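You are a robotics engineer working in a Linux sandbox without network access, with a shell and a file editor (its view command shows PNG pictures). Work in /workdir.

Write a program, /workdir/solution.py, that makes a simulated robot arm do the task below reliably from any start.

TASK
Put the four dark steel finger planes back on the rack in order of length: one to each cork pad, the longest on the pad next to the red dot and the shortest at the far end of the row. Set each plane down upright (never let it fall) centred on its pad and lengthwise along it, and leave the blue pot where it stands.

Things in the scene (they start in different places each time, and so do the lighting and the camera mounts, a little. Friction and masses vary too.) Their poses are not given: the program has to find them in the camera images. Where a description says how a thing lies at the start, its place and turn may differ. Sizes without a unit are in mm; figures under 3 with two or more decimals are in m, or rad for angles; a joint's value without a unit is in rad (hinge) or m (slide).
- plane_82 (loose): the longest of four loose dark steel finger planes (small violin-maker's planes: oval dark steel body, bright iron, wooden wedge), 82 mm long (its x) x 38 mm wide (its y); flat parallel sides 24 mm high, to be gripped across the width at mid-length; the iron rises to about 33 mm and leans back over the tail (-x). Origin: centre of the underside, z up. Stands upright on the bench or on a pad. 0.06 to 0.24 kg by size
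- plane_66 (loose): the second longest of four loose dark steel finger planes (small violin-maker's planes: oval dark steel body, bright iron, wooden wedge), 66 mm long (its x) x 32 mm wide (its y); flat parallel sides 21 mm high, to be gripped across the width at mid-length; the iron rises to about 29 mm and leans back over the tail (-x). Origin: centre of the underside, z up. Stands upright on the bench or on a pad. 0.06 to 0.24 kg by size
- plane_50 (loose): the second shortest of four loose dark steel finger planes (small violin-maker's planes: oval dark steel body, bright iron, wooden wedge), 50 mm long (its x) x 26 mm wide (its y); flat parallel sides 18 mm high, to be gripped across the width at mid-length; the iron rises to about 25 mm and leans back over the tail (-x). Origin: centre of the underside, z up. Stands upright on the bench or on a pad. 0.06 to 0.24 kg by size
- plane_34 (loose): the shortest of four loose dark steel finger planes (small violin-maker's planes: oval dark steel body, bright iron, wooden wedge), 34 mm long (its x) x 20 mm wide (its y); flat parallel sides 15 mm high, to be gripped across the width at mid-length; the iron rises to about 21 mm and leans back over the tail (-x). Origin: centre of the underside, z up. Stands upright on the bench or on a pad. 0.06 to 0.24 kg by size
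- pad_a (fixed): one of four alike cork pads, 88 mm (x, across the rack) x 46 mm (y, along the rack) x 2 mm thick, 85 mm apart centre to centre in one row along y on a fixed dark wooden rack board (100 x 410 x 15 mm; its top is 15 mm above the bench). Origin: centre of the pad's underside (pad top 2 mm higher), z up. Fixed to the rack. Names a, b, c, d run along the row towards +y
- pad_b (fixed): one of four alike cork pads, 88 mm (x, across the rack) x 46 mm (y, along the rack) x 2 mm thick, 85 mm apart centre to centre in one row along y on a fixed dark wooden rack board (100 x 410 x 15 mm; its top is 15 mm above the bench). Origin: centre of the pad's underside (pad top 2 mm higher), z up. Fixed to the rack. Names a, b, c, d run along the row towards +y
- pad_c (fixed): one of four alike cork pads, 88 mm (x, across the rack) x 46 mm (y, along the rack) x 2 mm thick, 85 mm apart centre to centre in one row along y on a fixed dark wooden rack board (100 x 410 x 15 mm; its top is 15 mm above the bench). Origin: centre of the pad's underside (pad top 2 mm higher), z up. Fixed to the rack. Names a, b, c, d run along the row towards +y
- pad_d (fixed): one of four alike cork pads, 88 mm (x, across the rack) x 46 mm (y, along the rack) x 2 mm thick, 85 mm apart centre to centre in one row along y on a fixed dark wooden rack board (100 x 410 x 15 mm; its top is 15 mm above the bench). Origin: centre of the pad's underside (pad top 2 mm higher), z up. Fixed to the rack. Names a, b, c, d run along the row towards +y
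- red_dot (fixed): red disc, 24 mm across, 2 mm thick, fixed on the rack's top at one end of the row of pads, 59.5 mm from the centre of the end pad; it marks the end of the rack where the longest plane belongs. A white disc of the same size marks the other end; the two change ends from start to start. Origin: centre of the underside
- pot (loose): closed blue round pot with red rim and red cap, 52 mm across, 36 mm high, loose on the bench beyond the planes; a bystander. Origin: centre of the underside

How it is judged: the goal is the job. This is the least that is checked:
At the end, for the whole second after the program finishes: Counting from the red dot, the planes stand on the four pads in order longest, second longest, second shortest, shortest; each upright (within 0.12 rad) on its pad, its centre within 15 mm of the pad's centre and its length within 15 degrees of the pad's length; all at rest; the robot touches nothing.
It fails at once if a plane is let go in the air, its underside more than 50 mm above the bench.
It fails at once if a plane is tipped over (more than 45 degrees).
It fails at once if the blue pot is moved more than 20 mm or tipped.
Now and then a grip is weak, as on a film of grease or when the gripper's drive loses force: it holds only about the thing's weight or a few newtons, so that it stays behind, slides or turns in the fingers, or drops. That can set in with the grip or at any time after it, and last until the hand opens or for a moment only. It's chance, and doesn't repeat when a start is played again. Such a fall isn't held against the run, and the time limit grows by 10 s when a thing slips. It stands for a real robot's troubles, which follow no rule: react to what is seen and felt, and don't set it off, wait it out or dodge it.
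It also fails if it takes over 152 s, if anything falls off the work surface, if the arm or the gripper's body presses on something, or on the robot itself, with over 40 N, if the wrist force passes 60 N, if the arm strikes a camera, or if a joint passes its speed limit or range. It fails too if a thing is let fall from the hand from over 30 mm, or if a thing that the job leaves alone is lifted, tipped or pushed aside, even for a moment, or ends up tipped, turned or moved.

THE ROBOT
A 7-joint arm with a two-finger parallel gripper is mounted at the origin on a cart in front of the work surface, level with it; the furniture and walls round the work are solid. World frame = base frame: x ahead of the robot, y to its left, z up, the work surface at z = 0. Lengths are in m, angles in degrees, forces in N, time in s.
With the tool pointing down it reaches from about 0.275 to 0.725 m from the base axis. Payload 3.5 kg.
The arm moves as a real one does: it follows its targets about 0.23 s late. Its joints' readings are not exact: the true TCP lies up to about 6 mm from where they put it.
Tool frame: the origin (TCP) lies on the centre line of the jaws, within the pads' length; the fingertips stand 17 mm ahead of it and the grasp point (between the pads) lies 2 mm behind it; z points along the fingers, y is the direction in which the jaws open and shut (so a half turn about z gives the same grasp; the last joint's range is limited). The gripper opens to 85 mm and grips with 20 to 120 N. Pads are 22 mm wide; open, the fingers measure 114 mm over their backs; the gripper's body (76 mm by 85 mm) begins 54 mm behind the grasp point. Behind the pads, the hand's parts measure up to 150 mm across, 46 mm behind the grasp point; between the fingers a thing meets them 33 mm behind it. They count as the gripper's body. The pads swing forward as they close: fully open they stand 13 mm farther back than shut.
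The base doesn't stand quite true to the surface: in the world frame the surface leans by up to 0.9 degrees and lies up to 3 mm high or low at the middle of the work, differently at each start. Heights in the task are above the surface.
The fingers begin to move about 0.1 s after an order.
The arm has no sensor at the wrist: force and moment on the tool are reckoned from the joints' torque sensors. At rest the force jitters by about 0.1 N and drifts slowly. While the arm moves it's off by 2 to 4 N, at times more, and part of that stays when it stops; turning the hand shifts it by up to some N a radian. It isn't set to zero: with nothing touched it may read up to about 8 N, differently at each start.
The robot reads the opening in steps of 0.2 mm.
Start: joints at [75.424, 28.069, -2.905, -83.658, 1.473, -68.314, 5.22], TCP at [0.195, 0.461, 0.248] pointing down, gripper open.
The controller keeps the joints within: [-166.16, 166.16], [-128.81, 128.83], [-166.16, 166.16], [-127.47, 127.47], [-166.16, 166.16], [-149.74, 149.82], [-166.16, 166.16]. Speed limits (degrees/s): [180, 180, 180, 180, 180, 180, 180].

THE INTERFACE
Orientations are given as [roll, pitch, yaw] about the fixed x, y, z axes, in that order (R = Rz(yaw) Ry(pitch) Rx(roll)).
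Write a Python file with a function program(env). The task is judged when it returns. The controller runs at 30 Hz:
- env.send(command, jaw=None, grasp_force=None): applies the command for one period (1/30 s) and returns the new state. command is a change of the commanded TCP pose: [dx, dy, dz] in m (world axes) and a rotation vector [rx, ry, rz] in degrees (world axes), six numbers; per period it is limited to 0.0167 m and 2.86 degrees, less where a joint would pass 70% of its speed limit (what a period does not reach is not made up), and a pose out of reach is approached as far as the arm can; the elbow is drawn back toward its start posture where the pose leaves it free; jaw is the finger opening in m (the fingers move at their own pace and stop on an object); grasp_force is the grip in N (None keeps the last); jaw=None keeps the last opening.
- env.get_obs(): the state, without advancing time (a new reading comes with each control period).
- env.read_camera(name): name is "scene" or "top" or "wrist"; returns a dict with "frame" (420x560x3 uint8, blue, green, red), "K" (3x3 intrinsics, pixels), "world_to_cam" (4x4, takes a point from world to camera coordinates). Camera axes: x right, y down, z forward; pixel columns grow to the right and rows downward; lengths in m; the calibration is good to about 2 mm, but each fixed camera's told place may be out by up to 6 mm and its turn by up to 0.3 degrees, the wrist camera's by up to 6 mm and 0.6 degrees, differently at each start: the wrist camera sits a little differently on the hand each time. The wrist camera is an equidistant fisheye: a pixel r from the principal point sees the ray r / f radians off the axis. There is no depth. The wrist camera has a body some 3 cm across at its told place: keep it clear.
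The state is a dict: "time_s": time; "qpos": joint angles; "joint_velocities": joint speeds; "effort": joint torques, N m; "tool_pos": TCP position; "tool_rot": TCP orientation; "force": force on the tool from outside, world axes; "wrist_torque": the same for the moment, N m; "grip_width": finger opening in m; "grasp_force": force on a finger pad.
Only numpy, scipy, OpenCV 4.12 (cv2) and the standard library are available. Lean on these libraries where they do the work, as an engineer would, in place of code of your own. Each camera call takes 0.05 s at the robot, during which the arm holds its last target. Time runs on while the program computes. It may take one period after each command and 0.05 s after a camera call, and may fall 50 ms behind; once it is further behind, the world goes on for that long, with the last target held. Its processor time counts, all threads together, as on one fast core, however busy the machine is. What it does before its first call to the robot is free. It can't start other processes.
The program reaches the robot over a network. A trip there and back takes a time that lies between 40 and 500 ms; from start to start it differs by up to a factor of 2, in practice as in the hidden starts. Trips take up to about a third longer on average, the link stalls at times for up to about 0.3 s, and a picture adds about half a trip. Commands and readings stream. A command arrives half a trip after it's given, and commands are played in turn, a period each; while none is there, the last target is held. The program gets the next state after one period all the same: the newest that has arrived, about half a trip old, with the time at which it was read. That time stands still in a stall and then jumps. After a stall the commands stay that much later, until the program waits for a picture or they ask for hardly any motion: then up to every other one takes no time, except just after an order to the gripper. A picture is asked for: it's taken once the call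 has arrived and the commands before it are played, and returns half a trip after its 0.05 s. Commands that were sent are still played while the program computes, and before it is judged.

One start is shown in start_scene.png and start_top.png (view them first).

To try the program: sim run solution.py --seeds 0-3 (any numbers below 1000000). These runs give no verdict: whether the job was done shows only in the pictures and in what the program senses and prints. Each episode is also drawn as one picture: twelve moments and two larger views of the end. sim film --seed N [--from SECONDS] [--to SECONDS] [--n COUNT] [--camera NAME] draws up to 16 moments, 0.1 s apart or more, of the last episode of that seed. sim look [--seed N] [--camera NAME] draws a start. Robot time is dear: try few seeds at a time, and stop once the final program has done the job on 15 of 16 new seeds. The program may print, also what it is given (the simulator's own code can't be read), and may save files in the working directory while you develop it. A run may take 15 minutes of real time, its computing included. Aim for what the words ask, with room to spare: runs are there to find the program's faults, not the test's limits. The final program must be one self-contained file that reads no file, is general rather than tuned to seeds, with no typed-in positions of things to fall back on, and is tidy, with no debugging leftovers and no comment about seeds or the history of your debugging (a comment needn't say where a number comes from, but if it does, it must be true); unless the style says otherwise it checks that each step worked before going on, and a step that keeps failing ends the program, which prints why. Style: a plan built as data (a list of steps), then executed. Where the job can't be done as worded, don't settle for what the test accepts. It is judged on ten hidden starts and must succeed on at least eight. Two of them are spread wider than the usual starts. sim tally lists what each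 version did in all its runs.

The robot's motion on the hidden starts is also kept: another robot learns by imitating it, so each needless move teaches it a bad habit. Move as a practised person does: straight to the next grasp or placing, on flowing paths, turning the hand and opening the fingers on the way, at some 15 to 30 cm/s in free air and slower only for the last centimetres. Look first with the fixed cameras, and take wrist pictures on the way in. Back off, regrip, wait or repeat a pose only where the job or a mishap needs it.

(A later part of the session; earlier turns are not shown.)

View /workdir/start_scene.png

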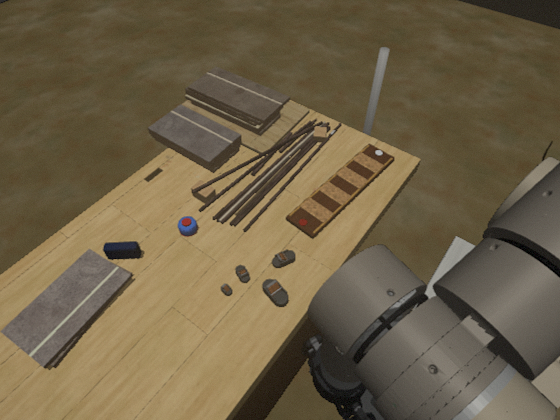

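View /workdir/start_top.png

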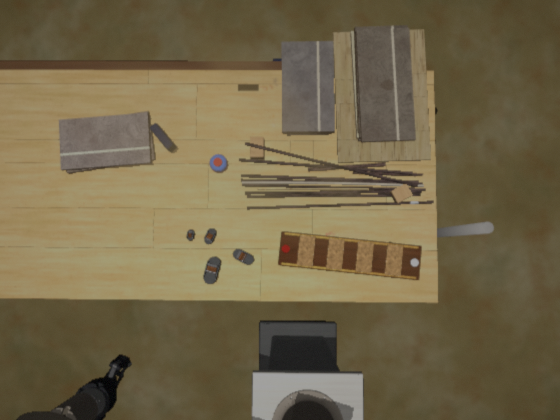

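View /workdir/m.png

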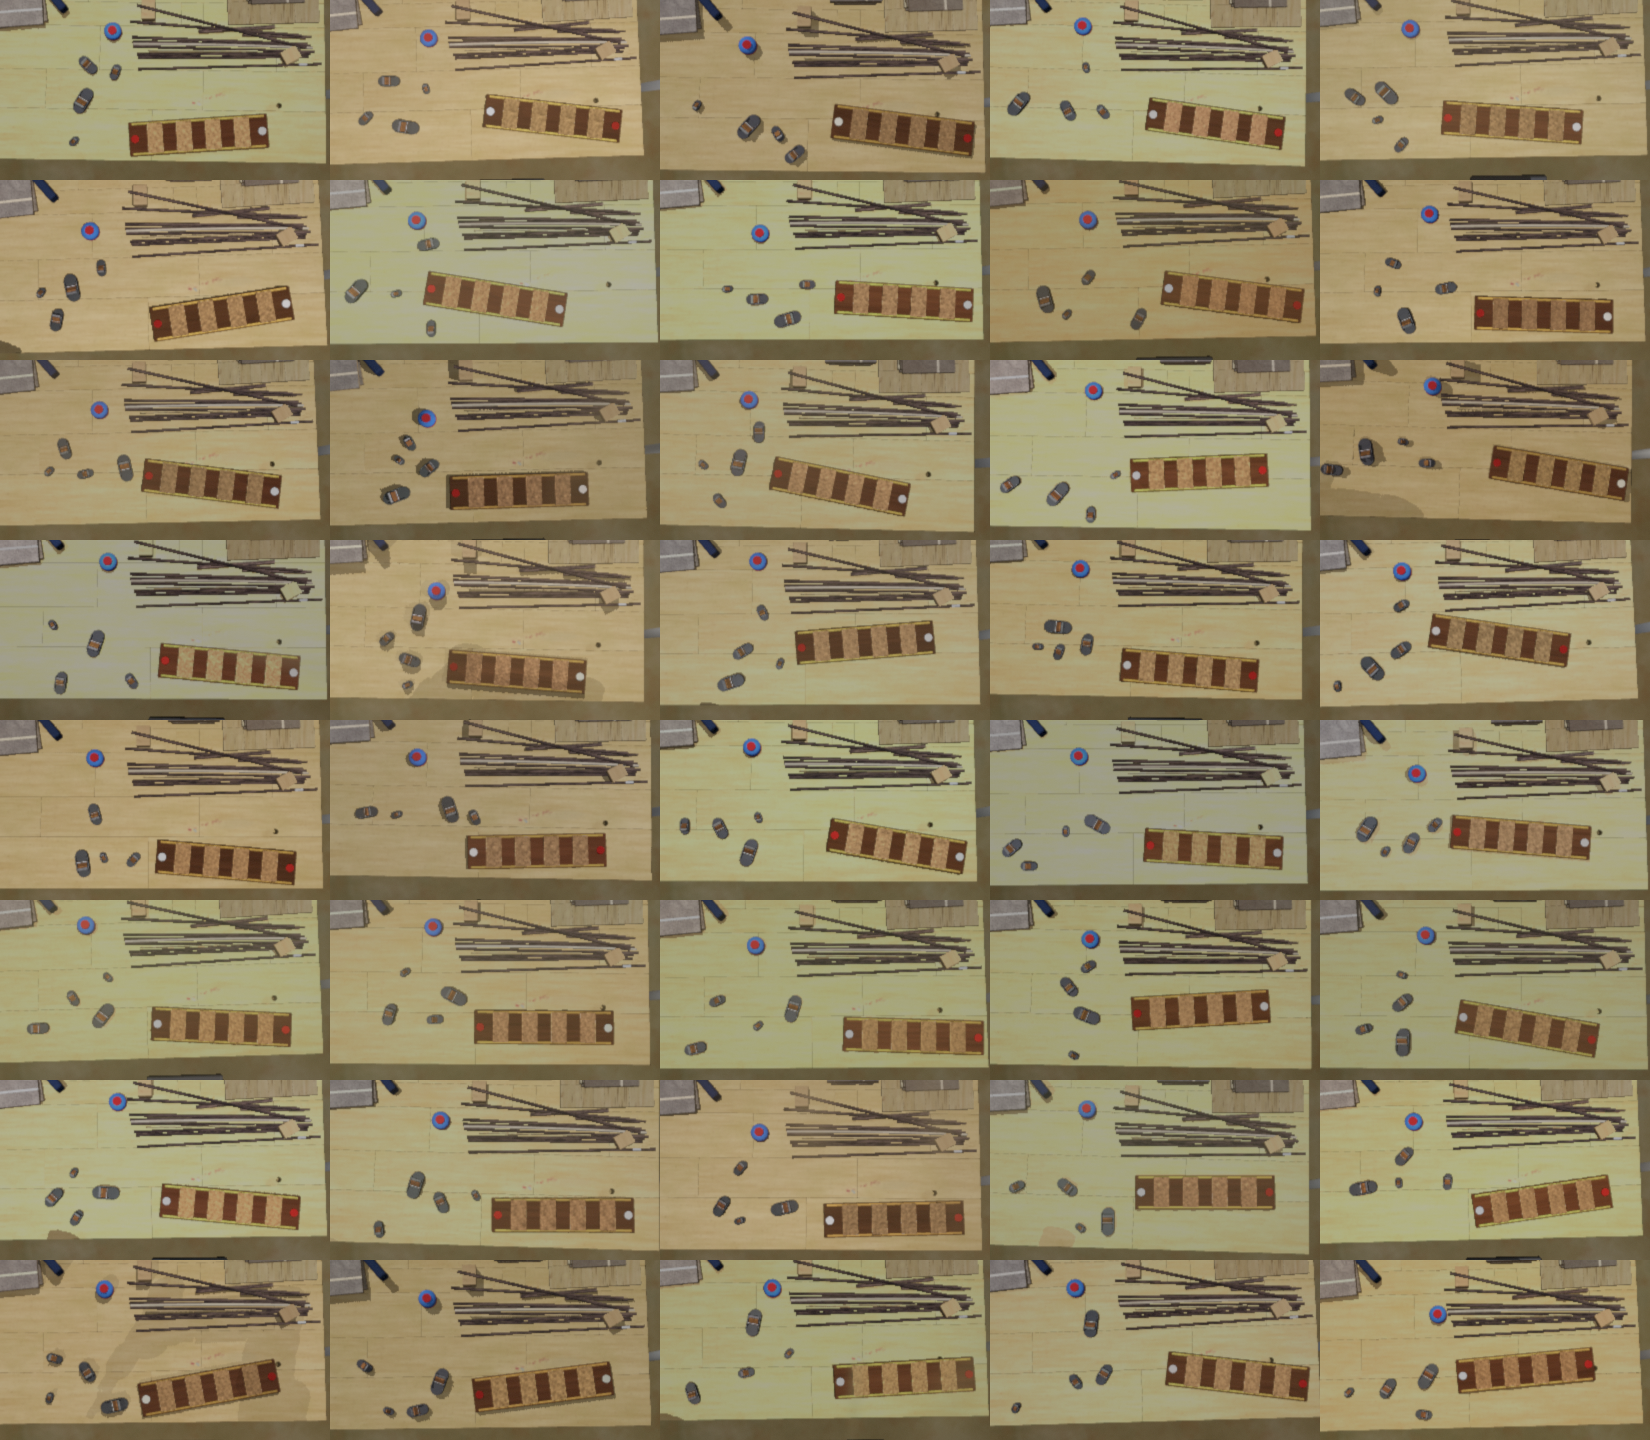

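```bash
cd /workdir; python3 -c "
import pickle,numpy as np,cv2
from scipy.spatial.transform import Rotation as R
d=pickle.load(open('data/s0.pkl','rb'))
c=d['top'];T=np.linalg.inv(c['world_to_cam'])
cv2.imwrite('z.png',cv2.resize(c['frame'],None,fx=2,fy=2))
def bp(u,v,z):
    r=T[:3,:3]@np.linalg.inv(c['K'])@[u,v,1];return T[:3,3]+r*(z-T[2,3])/r[2]
for p in [(191,235),(210,236),(212,270),(243,257),(286,248),(414,262),(218,162)]: print(bp(*p,0.015))
o=d['obs'];H=np.eye(4);H[:3,:3]=R.from_euler('xyz',o['tool_rot'],degrees=True).as_matrix();H[:3,3]=o['tool_pos']
print((np.linalg.inv(H)@np.linalg.inv(d['wrist']['world_to_cam'])).round(4))
"
```

View /workdir/z.png

```text
[0.53351544 0.34302045 0.015     ]
[0.53074122 0.28743088 0.015     ]
[0.43207265 0.28046289 0.015     ]
[0.46995379 0.19060097 0.015     ]
[0.49641355 0.06551905 0.015     ]
[ 0.45694508 -0.30573136  0.015     ]
[0.74888323 0.26634708 0.015     ]
[[ 5.000e-04 -9.559e-01 -2.936e-01  7.480e-02]
 [ 1.000e+00  4.000e-04  3.000e-04  2.280e-02]
 [-2.000e-04 -2.936e-01  9.559e-01 -1.269e-01]
 [ 0.000e+00  0.000e+00  0.000e+00  1.000e+00]]
```

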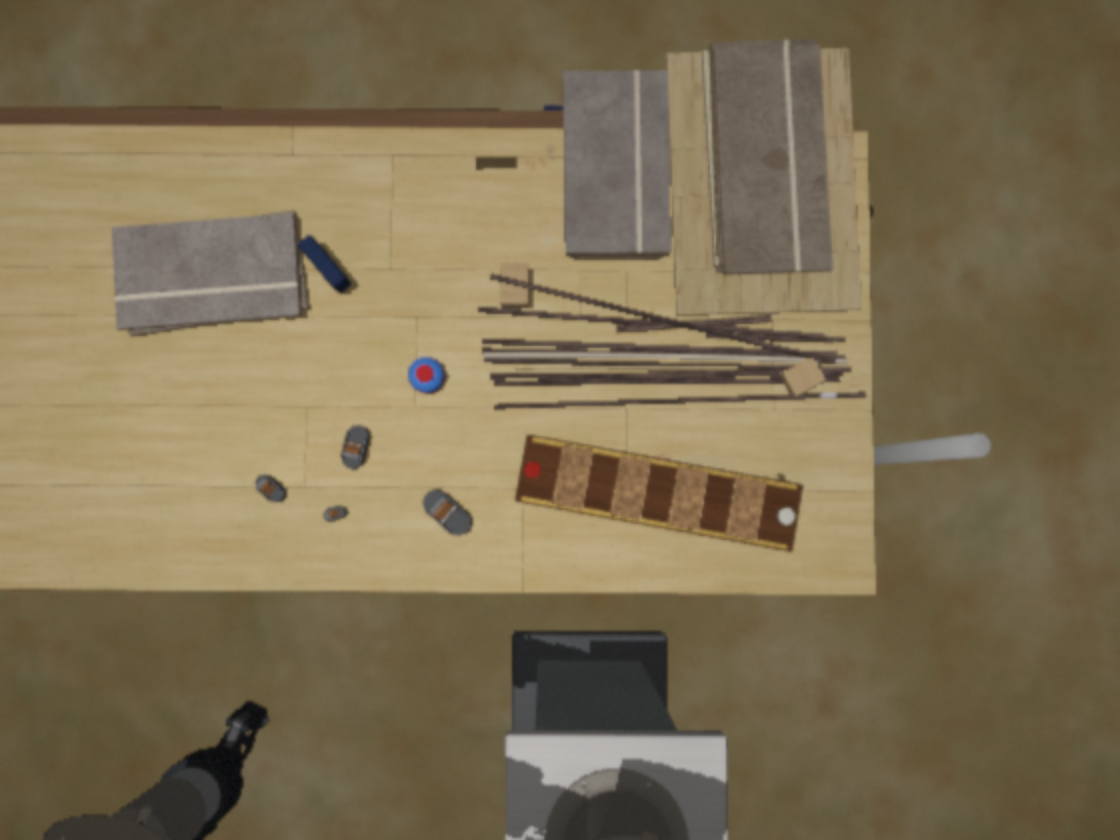

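```bash
cd /workdir; cat > probe1.py <<'E'
import numpy as np, pickle, time, os
from scipy.spatial.transform import Rotation as R
def program(env):
    o=env.get_obs(); log=[]; pics=[]
    S=dict(p=o['tool_pos'].copy(), r=R.from_euler('xyz',o['tool_rot'],degrees=True))
    def step(p,r,jaw=None):
        o=env.send(np.r_[p-S['p'],(r*S['r'].inv()).as_rotvec(degrees=True)],jaw=jaw); S['p']=p.copy();S['r']=r
        log.append((p.copy(),r.as_euler('xyz',degrees=True),o)); return o
    def go(p,yaw,jaw=None,v=0.2,shot=None):
        p=np.array(p,float);r=R.from_euler('xyz',[180,0,yaw],degrees=True);p0,r0=S['p'],S['r'];rv=(r*r0.inv()).as_rotvec()
        n=int(30*max(0.4,1.5*np.linalg.norm(p-p0)/v,1.5*np.linalg.norm(rv)/1.2))
        for i in range(1,n+1):
            s=i/n;s=s*s*(3-2*s);step(p0+s*(p-p0),R.from_rotvec(s*rv)*r0,jaw)
            if shot and i==int(n*shot): pic('moving')
    def wait(n,jaw=None):
        for i in range(n): step(S['p'],S['r'],jaw)
    def pic(tag,cam='wrist'):
        o0=env.get_obs();c=env.read_camera(cam);pics.append(dict(tag=tag,c=c,o0=o0,o=env.get_obs(),cmd=S['p'].copy()))
    c=env.read_camera('top');T=np.linalg.inv(c['world_to_cam']); pics.append(dict(tag='top',c=c)); pic('start')
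    def bp(u,v,z):
        r=T[:3,:3]@np.linalg.inv(c['K'])@[u,v,1];return T[:3,3]+r*(z-T[2,3])/r[2]
    A=bp(224,256,.015);B=bp(167.5,257,.015);P=bp(287,237,.015);Q=bp(372,254,.015)
    go([B[0],B[1],.10],-70,.045,shot=.8);wait(15);pic('B')
    go([B[0],B[1],.065],-70);wait(15);pic('Blow')
    go([A[0],A[1],.10],40,.06,shot=.7);wait(15);pic('A')
    go([A[0],A[1],.07],40);wait(15);pic('Alow')
    go([A[0]+.03,A[1]+.04,.07],-50,.085);wait(15);pic('Aside')
    go([A[0]-.06,A[1]+.0,.07],0,.03);wait(15);pic('Aside2')
    go([P[0],P[1],.09],-8,.05,shot=.7);wait(15);pic('P')
    go([Q[0],Q[1],.09],-8,.02,shot=.6);wait(15);pic('Q')
    go([Q[0],Q[1],.045],-8,.0);wait(20);pic('Qlow')
    f0=np.mean([l[2]['force'][2] for l in log[-5:]]); k=len(log)
    for i in range(200):
        o=step(S['p']-[0,0,.0002],S['r'])
        if o['force'][2]-f0>10: break
    wait(15);pic('touch')
    for l in log[k::3]: print(round(l[2]['time_s'],2),round(l[0][2]*1e3,2),round(l[2]['tool_pos'][2]*1e3,2),l[2]['force'].round(1))
    go([Q[0],Q[1],.1],-8)
    pickle.dump((log,pics),open('data/p1.pkl','wb'))
E
sim run probe1.py --seeds 0; python3 -c "
import pickle,numpy as np,cv2
log,pics=pickle.load(open('data/p1.pkl','rb'))
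im=[p['c']['frame'] for p in pics[2:]];print([p['tag'] for p in pics[2:]])
im+=[im[0]*0]*(15-len(im))
cv2.imwrite('m.png',np.vstack([np.hstack(im[i*3:i*3+3]) for i in range(5)]))
"
```

View /workdir/m.png

```text
seed 0: ran (24.9 s)
  peaks (forces smoothed over 0.04 s; joint_speed as a share of its limit): {'wrist_N': 34.85, 'joint_speed': 0.39}
  printed:
    20.07 44.8 47.18 [ 9.6 -2.1 -4.5]
    20.18 44.2 47.14 [ 9.7 -2.1 -4.5]
    20.27 43.6 47.02 [ 9.5 -2.3 -4.7]
    20.37 43.0 46.69 [ 9.4 -2.8 -4.5]
    20.48 42.4 46.1 [10.3 -2.7 -4.9]
    20.57 41.8 45.51 [10.3 -2.7 -4.9]
    20.68 41.2 44.92 [10.4 -2.7 -5.2]
    20.77 40.6 44.38 [10.3 -2.5 -4.8]
    20.88 40.0 43.73 [10.  -2.8 -4.7]
    20.97 39.4 43.27 [ 9.8 -2.7 -5.1]
    21.07 38.8 42.73 [ 9.6 -2.7 -4.9]
    21.18 38.2 42.12 [ 9.2 -2.7 -4.7]
    21.27 37.6 41.53 [ 9.3 -2.5 -4.5]
    21.38 37.0 40.94 [ 9.1 -2.4 -4.1]
    21.47 36.4 40.39 [ 9.  -2.1 -4.8]
    21.57 35.8 39.79 [ 9.4 -2.  -5.2]
    21.67 35.2 39.2 [ 9.4 -2.1 -5.6]
    21.77 34.6 38.55 [ 9.6 -1.8 -5.4]
    21.88 34.0 37.95 [ 9.4 -2.2 -5.1]
    21.98 33.4 37.35 [ 9.1 -2.  -4.9]
    22.07 32.8 36.75 [ 9.1 -2.  -4.9]
    22.15 32.2 36.3 [ 9.1 -2.1 -5.1]
    22.15 31.6 36.3 [ 9.1 -2.1 -5.1]
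    22.38 31.0 35.74 [7.1 0.8 7.6]
    22.48 31.0 35.71 [ 6.7  1.3 10. ]
    22.57 31.0 35.67 [ 5.8  2.  13.6]
    22.68 31.0 35.6 [ 4.2  3.1 19. ]
    22.77 31.0 35.53 [ 3.3  4.4 24.1]
    22.88 31.0 35.49 [ 2.7  5.2 26.7]
seed 0 drawn, picture: /workdir/pics/film_2_0.png
1 run
['moving', 'B', 'Blow', 'moving', 'A', 'Alow', 'Aside', 'Aside2', 'moving', 'P', 'moving', 'Q', 'Qlow', 'touch']
```

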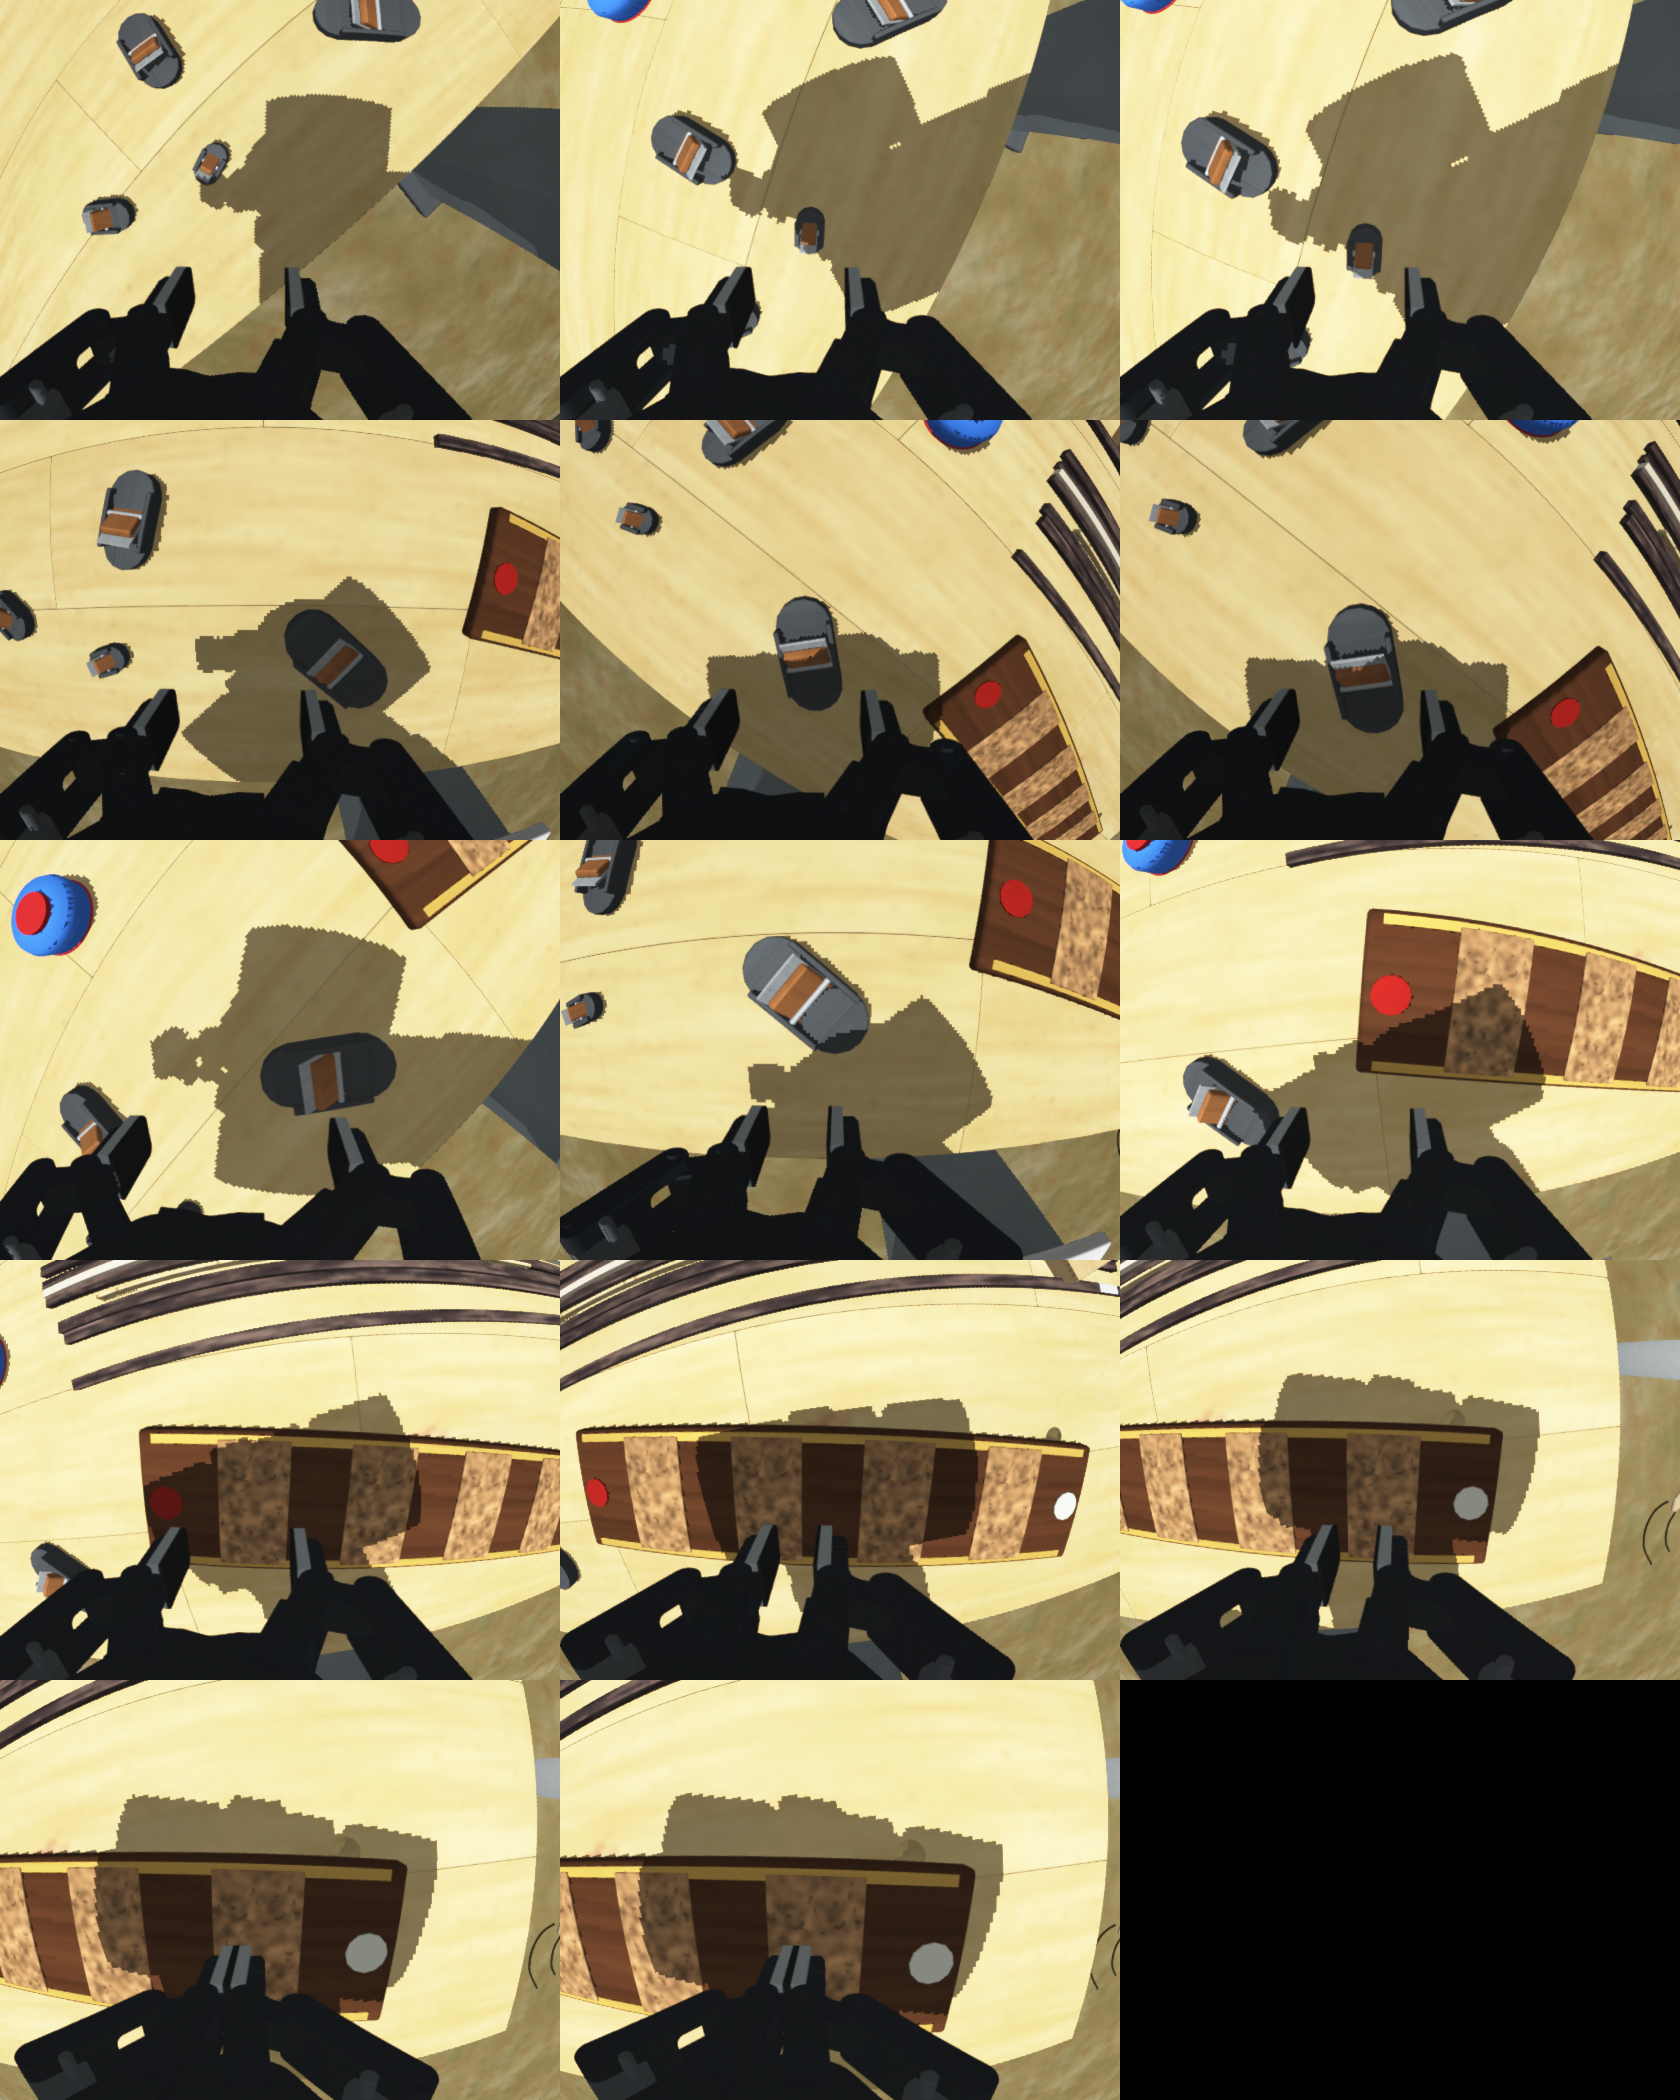

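```bash
cd /workdir; cat > an1.py <<'E'
import pickle,numpy as np,cv2
from scipy.spatial.transform import Rotation as R
np.set_printoptions(suppress=True,linewidth=160)
log,pics=pickle.load(open('data/p1.pkl','rb'))
for p in pics[1:]:
    o=p['o'];H=np.eye(4);H[:3,:3]=R.from_euler('xyz',o['tool_rot'],degrees=True).as_matrix();H[:3,3]=o['tool_pos']
    X=np.linalg.inv(H)@np.linalg.inv(p['c']['world_to_cam'])
    print(p['tag'],round(p['o0']['time_s'],3),round(o['time_s'],3),((o['tool_pos']-p['cmd'])*1e3).round(1),o['tool_rot'].round(2),(X[:3,3]*1e3).round(2),R.from_matrix(X[:3,:3]).as_euler('xyz',degrees=True).round(2),o['grip_width'],o['force'].round(1),o['qpos'].round(0))
for l in log[0:160:2]: print(round(l[2]['time_s'],3),(l[0]*1e3).round(1),((l[2]['tool_pos']-l[0])*1e3).round(1),l[2]['force'].round(1),l[2]['grip_width'])
f=[pics[i]['c']['frame'] for i in range(len(pics))]
def cr(i,u,v,h=75): 
    a=cv2.copyMakeBorder(f[i],h,h,h,h,0);return cv2.resize(a[v:v+2*h,u:u+2*h],(600,600),interpolation=cv2.INTER_CUBIC)
g=lambda a:((a/255.)**.6*255).astype('u1')
cv2.imwrite('z.png',g(np.vstack([np.hstack([cr(9,245,155),cr(8,328,232),cr(7,243,248)]),np.hstack([cr(4,110,155),cr(5,130,100),cr(7,50,95,37)]),np.hstack([cr(9,240,290),cr(7,150,310),cr(7,320,310)])])))
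E
python3 an1.py
```

View /workdir/z.png

```text
start 0.108 0.233 [ 0. -0.  0.] [-179.93    0.38   67.16] [  74.83   22.73 -126.84] [-17.08   0.01  89.97] 0.085324 [ 2.6  3.4 -5.9] [ 75.  28.  -3. -84.   2. -68.   5.]
moving 2.608 2.775 [-13.3   4.8   8.1] [179.77  -0.37 -47.94] [  69.36   22.48 -131.02] [-17.12  -0.    85.94] 0.044986 [ 6.  -7.9 -6.3] [ 57.  53. -14. -65.  12. -64.  91.]
B 3.875 4.025 [1.8 2.4 2.2] [179.92  -0.38 -70.04] [  74.78   22.71 -126.81] [-17.07   0.02  89.95] 0.044986 [  3.6 -10.7  -7.1] [ 50.  56.  -9. -60.   8. -64. 112.]
Blow 4.925 5.067 [1.9 2.2 2. ] [179.91  -0.41 -70.06] [  74.87   22.95 -126.42] [-17.05   0.07  89.97] 0.044986 [  4.3 -11.2  -6.2] [ 49.  57.  -5. -64.   4. -60. 114.]
moving 6.708 6.85 [ 2.8 15.8  0.6] [179.96  -0.51   5.2 ] [  73.12   21.57 -125.2 ] [-17.09   0.04  94.85] 0.059926 [ 8.3  0.1 -7.6] [ 33.  42.   9. -87.  -8. -51.  39.]
A 8.083 8.233 [2.3 2.5 2.4] [179.92  -0.47  39.93] [  74.74   22.89 -127.15] [-17.07   0.02  90.  ] 0.059926 [ 6.9  3.2 -5.9] [ 27.  38.  10. -93.  -8. -49.   0.]
Alow 9.133 9.283 [1.8 2.3 2.4] [179.94  -0.38  39.94] [  74.67   22.71 -126.91] [-17.1    0.01  89.97] 0.059926 [ 4.8  1.9 -5. ] [ 30.  42.   6. -92.  -6. -45.  -2.]
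Aside 11.717 11.892 [1.8 2.4 2.1] [179.9   -0.37 -50.03] [  74.69   22.67 -126.71] [-17.08   0.04  89.93] 0.084992 [ 7.6 -9.  -7.2] [ 40.  52.  -9. -74.   8. -54.  80.]
Aside2 13.467 13.617 [2.6 2.5 3.2] [179.99  -0.48  -0.08] [  75.12   22.42 -126.9 ] [-17.07  -0.02  90.  ] 0.030046 [ 7.7 -2.3 -6.1] [  39.   40.   -1. -100.    1.  -40.   37.]
moving 14.708 14.867 [-11.8  23.   -0.2] [179.92  -0.37  -5.57] [  65.26    8.45 -125.39] [-17.08   0.01  89.24] 0.049965999999999997 [ 8.4 -3.2 -6.1] [ 23.  41.  -2. -94.   2. -45.  25.]
P 15.867 16.017 [1.8 3.1 2.2] [179.95  -0.37  -7.97] [  74.72   22.71 -126.86] [-17.08   0.01  89.98] 0.049965999999999997 [ 8.9 -2.2 -7. ] [ 14.  43.  -2. -88.   1. -49.  20.]
moving 17.108 17.325 [ 7.9 30.1  2.5] [179.91  -0.39  -8.13] [  75.63    7.79 -126.84] [-17.08   0.01  89.95] 0.01992 [ 9.  -3.3 -6.7] [  1.  41.  -3. -93.   2. -46.   6.]
Q 18.583 18.825 [2.4 2.9 2.1] [179.93  -0.38  -7.91] [  74.87   22.46 -126.8 ] [-17.08  -0.01  89.96] 0.01992 [ 8.8 -3.6 -6.4] [-13.  41.  -2. -92.   2. -47.  -8.]
Qlow 19.892 20.033 [2.  2.7 2.2] [179.99  -0.38  -8.05] [  74.91   22.97 -127.01] [-17.06   0.01  89.99] 0.0 [ 9.4 -2.3 -4.5] [-13.  46.  -3. -93.   3. -41.  -9.]
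touch 22.875 23.033 [2.  2.2 4.5] [179.9   -0.39  -8.05] [  74.82   22.74 -126.85] [-17.08   0.01  89.97] -0.0 [ 2.4  5.3 27.9] [-12.  47.  -3. -93.   4. -40.  -9.]
0.267 [192.8 458.2 246. ] [-0.1  0.   0.1] [ 2.7  3.3 -5.8] 0.085324
0.333 [193.6 458.1 245.6] [-0.9  0.2  0.5] [ 2.5  3.3 -5.8] 0.085324
0.408 [195.2 457.8 244.7] [-2.5  0.4  1.4] [ 2.6  3.  -6.1] 0.084826
0.475 [197.5 457.4 243.5] [-4.8  0.8  2.6] [ 2.6  3.1 -6. ] 0.076526
0.542 [200.6 456.9 241.9] [-7.9  1.4  4.2] [ 2.2  2.7 -6. ] 0.067396
0.608 [204.3 456.2 239.9] [-10.8   2.5   6.9] [ 2.4  2.8 -6.5] 0.057768
0.667 [208.6 455.5 237.6] [-13.2   3.9   9.9] [ 2.3  3.1 -5.5] 0.049136
0.717 [213.6 454.6 235. ] [-16.3   4.9  12.1] [ 2.   4.  -6.7] 0.045152
0.808 [219.1 453.7 232.1] [-18.    5.4  12.8] [ 2.1  4.1 -5.7] 0.044986
0.867 [225.1 452.7 228.9] [-21.    5.9  14.2] [ 2.5  3.5 -5.2] 0.044986
0.933 [231.6 451.5 225.5] [-23.6   6.3  15.4] [ 2.7  3.4 -6.2] 0.044986
1.008 [238.5 450.4 221.8] [-25.7   6.8  16.5] [ 3.3  3.9 -6.3] 0.044986
1.075 [245.9 449.1 218. ] [-28.2   7.2  17.7] [ 2.9  3.2 -5.9] 0.044986
1.142 [253.6 447.8 213.9] [-30.4   7.6  18.9] [ 3.5  3.5 -6.6] 0.044986
1.208 [261.6 446.4 209.6] [-32.4   8.   19.9] [ 4.4  3.4 -5.9] 0.044986
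1.267 [270.  444.9 205.2] [-35.    8.5  21.2] [ 4.4  2.5 -4.8] 0.044986
1.342 [278.6 443.5 200.7] [-35.8   8.6  21.5] [ 4.1  2.1 -5.3] 0.044986
1.4 [287.4 442.  196.1] [-38.2   9.1  22.7] [ 4.9  4.1 -7.1] 0.044986
1.475 [296.3 440.4 191.3] [-38.6   9.1  22.8] [ 5.   2.2 -6.2] 0.044986
1.542 [305.5 438.8 186.5] [-39.7   9.4  23.3] [ 5.   1.2 -5.9] 0.044986
1.608 [314.7 437.2 181.6] [-40.6   9.5  23.7] [ 6.6  1.6 -6.9] 0.044986
1.675 [324.  435.6 176.7] [-41.3   9.7  24. ] [ 6.1  1.9 -6.6] 0.044986
1.742 [333.3 434.  171.8] [-41.9   9.8  24.3] [ 8.6  0.7 -6.8] 0.044986
1.808 [342.6 432.4 166.9] [-42.3   9.9  24.4] [ 7.7 -1.  -6. ] 0.044986
1.875 [351.9 430.8 162. ] [-42.5   9.9  24.4] [ 7.6 -0.1 -7. ] 0.044986
1.942 [361.1 429.3 157.1] [-42.5   9.9  24.3] [ 8.1 -0.7 -6.1] 0.044986
2.008 [370.1 427.7 152.4] [-42.3   9.9  24.1] [ 6.9 -1.5 -6.7] 0.044986
2.075 [379.  426.2 147.7] [-42.    9.9  23.8] [ 6.9 -3.  -6.5] 0.044986
2.142 [387.7 424.7 143.1] [-41.5   9.8  23.4] [ 8.2 -2.7 -7.7] 0.044986
2.208 [396.2 423.2 138.6] [-40.8   9.6  23. ] [ 6.4 -2.8 -6. ] 0.044986
2.275 [404.4 421.8 134.3] [-39.9   9.5  22.4] [ 5.7 -4.5 -5.6] 0.044986
2.342 [412.3 420.5 130.1] [-38.8   9.3  21.7] [ 8.4 -5.4 -7.5] 0.044986
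2.408 [419.8 419.2 126.1] [-37.4   9.2  20.9] [ 7.1 -5.9 -6.9] 0.044986
2.475 [427.  417.9 122.4] [-35.8   9.2  20.1] [ 7.8 -6.8 -6.4] 0.044986
2.542 [433.7 416.8 118.8] [-34.    9.   19.1] [ 7.2 -6.8 -5.9] 0.044986
2.608 [439.9 415.7 115.5] [-32.3   8.6  18.1] [ 8.  -7.7 -6.1] 0.044986
2.842 [445.7 414.7 112.5] [-12.3   3.8   7.9] [ 6.5 -9.6 -6.4] 0.044986
2.908 [450.9 413.8 109.7] [-13.1   3.3   8.3] [ 7.5 -9.9 -6.2] 0.044986
2.975 [455.6 413.  107.2] [-15.4   4.1   9.4] [ 6.5 -8.5 -5.8] 0.044986
3.042 [459.6 412.3 105.1] [-16.3   4.9  10. ] [ 6.6 -8.2 -5.9] 0.044986
3.1 [463.  411.7 103.3] [-16.1   5.1   9.9] [ 6.7 -9.5 -6.3] 0.044986
3.175 [465.7 411.3 101.9] [-14.1   4.9   8.4] [  5.6 -10.3  -6.1] 0.044986
3.242 [467.7 410.9 100.9] [-11.8   4.3   7. ] [  5.4 -10.6  -5.2] 0.044986
3.308 [468.9 410.7 100.2] [-9.2  3.7  5.4] [  4.6 -10.5  -6.4] 0.044986
3.375 [469.3 410.6 100. ] [-6.3  3.1  3.8] [  4.2 -11.   -5.8] 0.044986
3.433 [469.3 410.6 100. ] [-4.   2.7  2.5] [  3.4 -10.8  -6.6] 0.044986
3.508 [469.3 410.6 100. ] [-1.6  2.1  1.3] [ 3.2 -9.5 -5.7] 0.044986
3.567 [469.3 410.6 100. ] [-0.3  1.8  0.9] [ 2.9 -9.9 -5.8] 0.044986
3.642 [469.3 410.6 100. ] [0.4 1.7 0.2] [  3.5 -10.7  -6.9] 0.044986
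3.7 [469.3 410.6 100. ] [0.8 2.2 0. ] [  3.3 -10.4  -7.2] 0.044986
3.775 [469.3 410.6 100. ] [1.5 2.7 1.4] [  3.7 -10.8  -7. ] 0.044986
3.842 [469.3 410.6 100. ] [1.7 2.7 1.9] [  3.8 -11.1  -7.2] 0.044986
4.05 [469.3 410.6  99.3] [1.8 2.4 2.9] [  3.6 -10.7  -7.2] 0.044986
4.125 [469.3 410.6  94.5] [1.8 2.4 7.7] [  3.7 -10.8  -7.1] 0.044986
4.192 [469.3 410.6  86.8] [ 1.9  2.4 15.5] [  3.5 -10.6  -7.1] 0.044986
4.258 [469.3 410.6  78.2] [ 2.2  2.5 23.7] [  4.5 -11.1  -6.5] 0.044986
4.325 [469.3 410.6  70.5] [ 2.6  2.8 29.7] [  3.7 -10.8  -7.1] 0.044986
4.392 [469.3 410.6  65.7] [ 3.1  3.4 31.1] [  3.9 -11.   -6. ] 0.044986
4.458 [469.3 410.6  65. ] [ 2.9  3.3 25.2] [  5.6 -11.2  -5.1] 0.044986
4.517 [469.3 410.6  65. ] [ 2.2  2.7 18. ] [  4.8 -11.5  -4.9] 0.044986
4.583 [469.3 410.6  65. ] [ 1.4  2.1 10.8] [  5.  -11.   -5.9] 0.044986
4.658 [469.3 410.6  65. ] [1.1 1.7 5.8] [  3.8 -11.1  -6.3] 0.044986
4.725 [469.3 410.6  65. ] [1.6 1.9 4.2] [  4.  -10.6  -5.5] 0.044986
4.783 [469.3 410.6  65. ] [2.  2.1 3.6] [  4.1 -10.9  -5.3] 0.044986
4.858 [469.3 410.6  65. ] [1.7 1.9 1.9] [  4.3 -11.2  -6.1] 0.044986
4.925 [469.3 410.6  65. ] [1.4 1.7 1.2] [  4.3 -10.8  -6.2] 0.044986
5.142 [469.3 410.3  65.1] [2.  2.6 2.1] [  4.2 -11.3  -6.4] 0.044986
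5.2 [469.3 409.1  65.3] [1.9 3.8 1.9] [  3.9 -11.4  -6.2] 0.044986
5.275 [469.4 407.3  65.7] [1.9 5.6 1.5] [  3.9 -11.4  -5.9] 0.050962
5.342 [469.4 404.8  66.2] [1.8 7.9 1. ] [  4.  -11.   -6.3] 0.059428
5.408 [469.5 401.8  66.9] [ 1.7 10.4  0.4] [  4.4 -10.8  -6. ] 0.059926
5.475 [469.6 398.1  67.7] [ 1.6 12.8 -0.2] [  4.6 -10.6  -6.2] 0.059926
5.542 [469.7 394.   68.5] [ 1.6 15.2 -0.7] [  5.3 -10.7  -7.1] 0.059926
5.608 [469.8 389.3  69.5] [ 1.6 17.4 -1. ] [ 4.7 -9.4 -6.5] 0.059926
5.667 [469.9 384.3  70.6] [ 1.6 19.9 -1.5] [ 6.4 -9.8 -6.5] 0.059926
5.733 [470.  378.8  71.8] [ 1.7 22.  -1.9] [  6.7 -10.   -5.7] 0.059926
5.808 [470.1 373.   73. ] [ 1.7 23.3 -2.1] [ 5.7 -7.4 -7.4] 0.059926
5.867 [470.2 366.9  74.3] [ 1.7 25.5 -2.5] [ 7.4 -7.9 -6.2] 0.059926
5.942 [470.3 360.6  75.6] [ 1.8 26.3 -2.6] [ 7.4 -9.3 -7.4] 0.059926
6.008 [470.5 354.   77. ] [ 1.8 27.5 -2.8] [ 7.3 -6.8 -7.4] 0.059926
```

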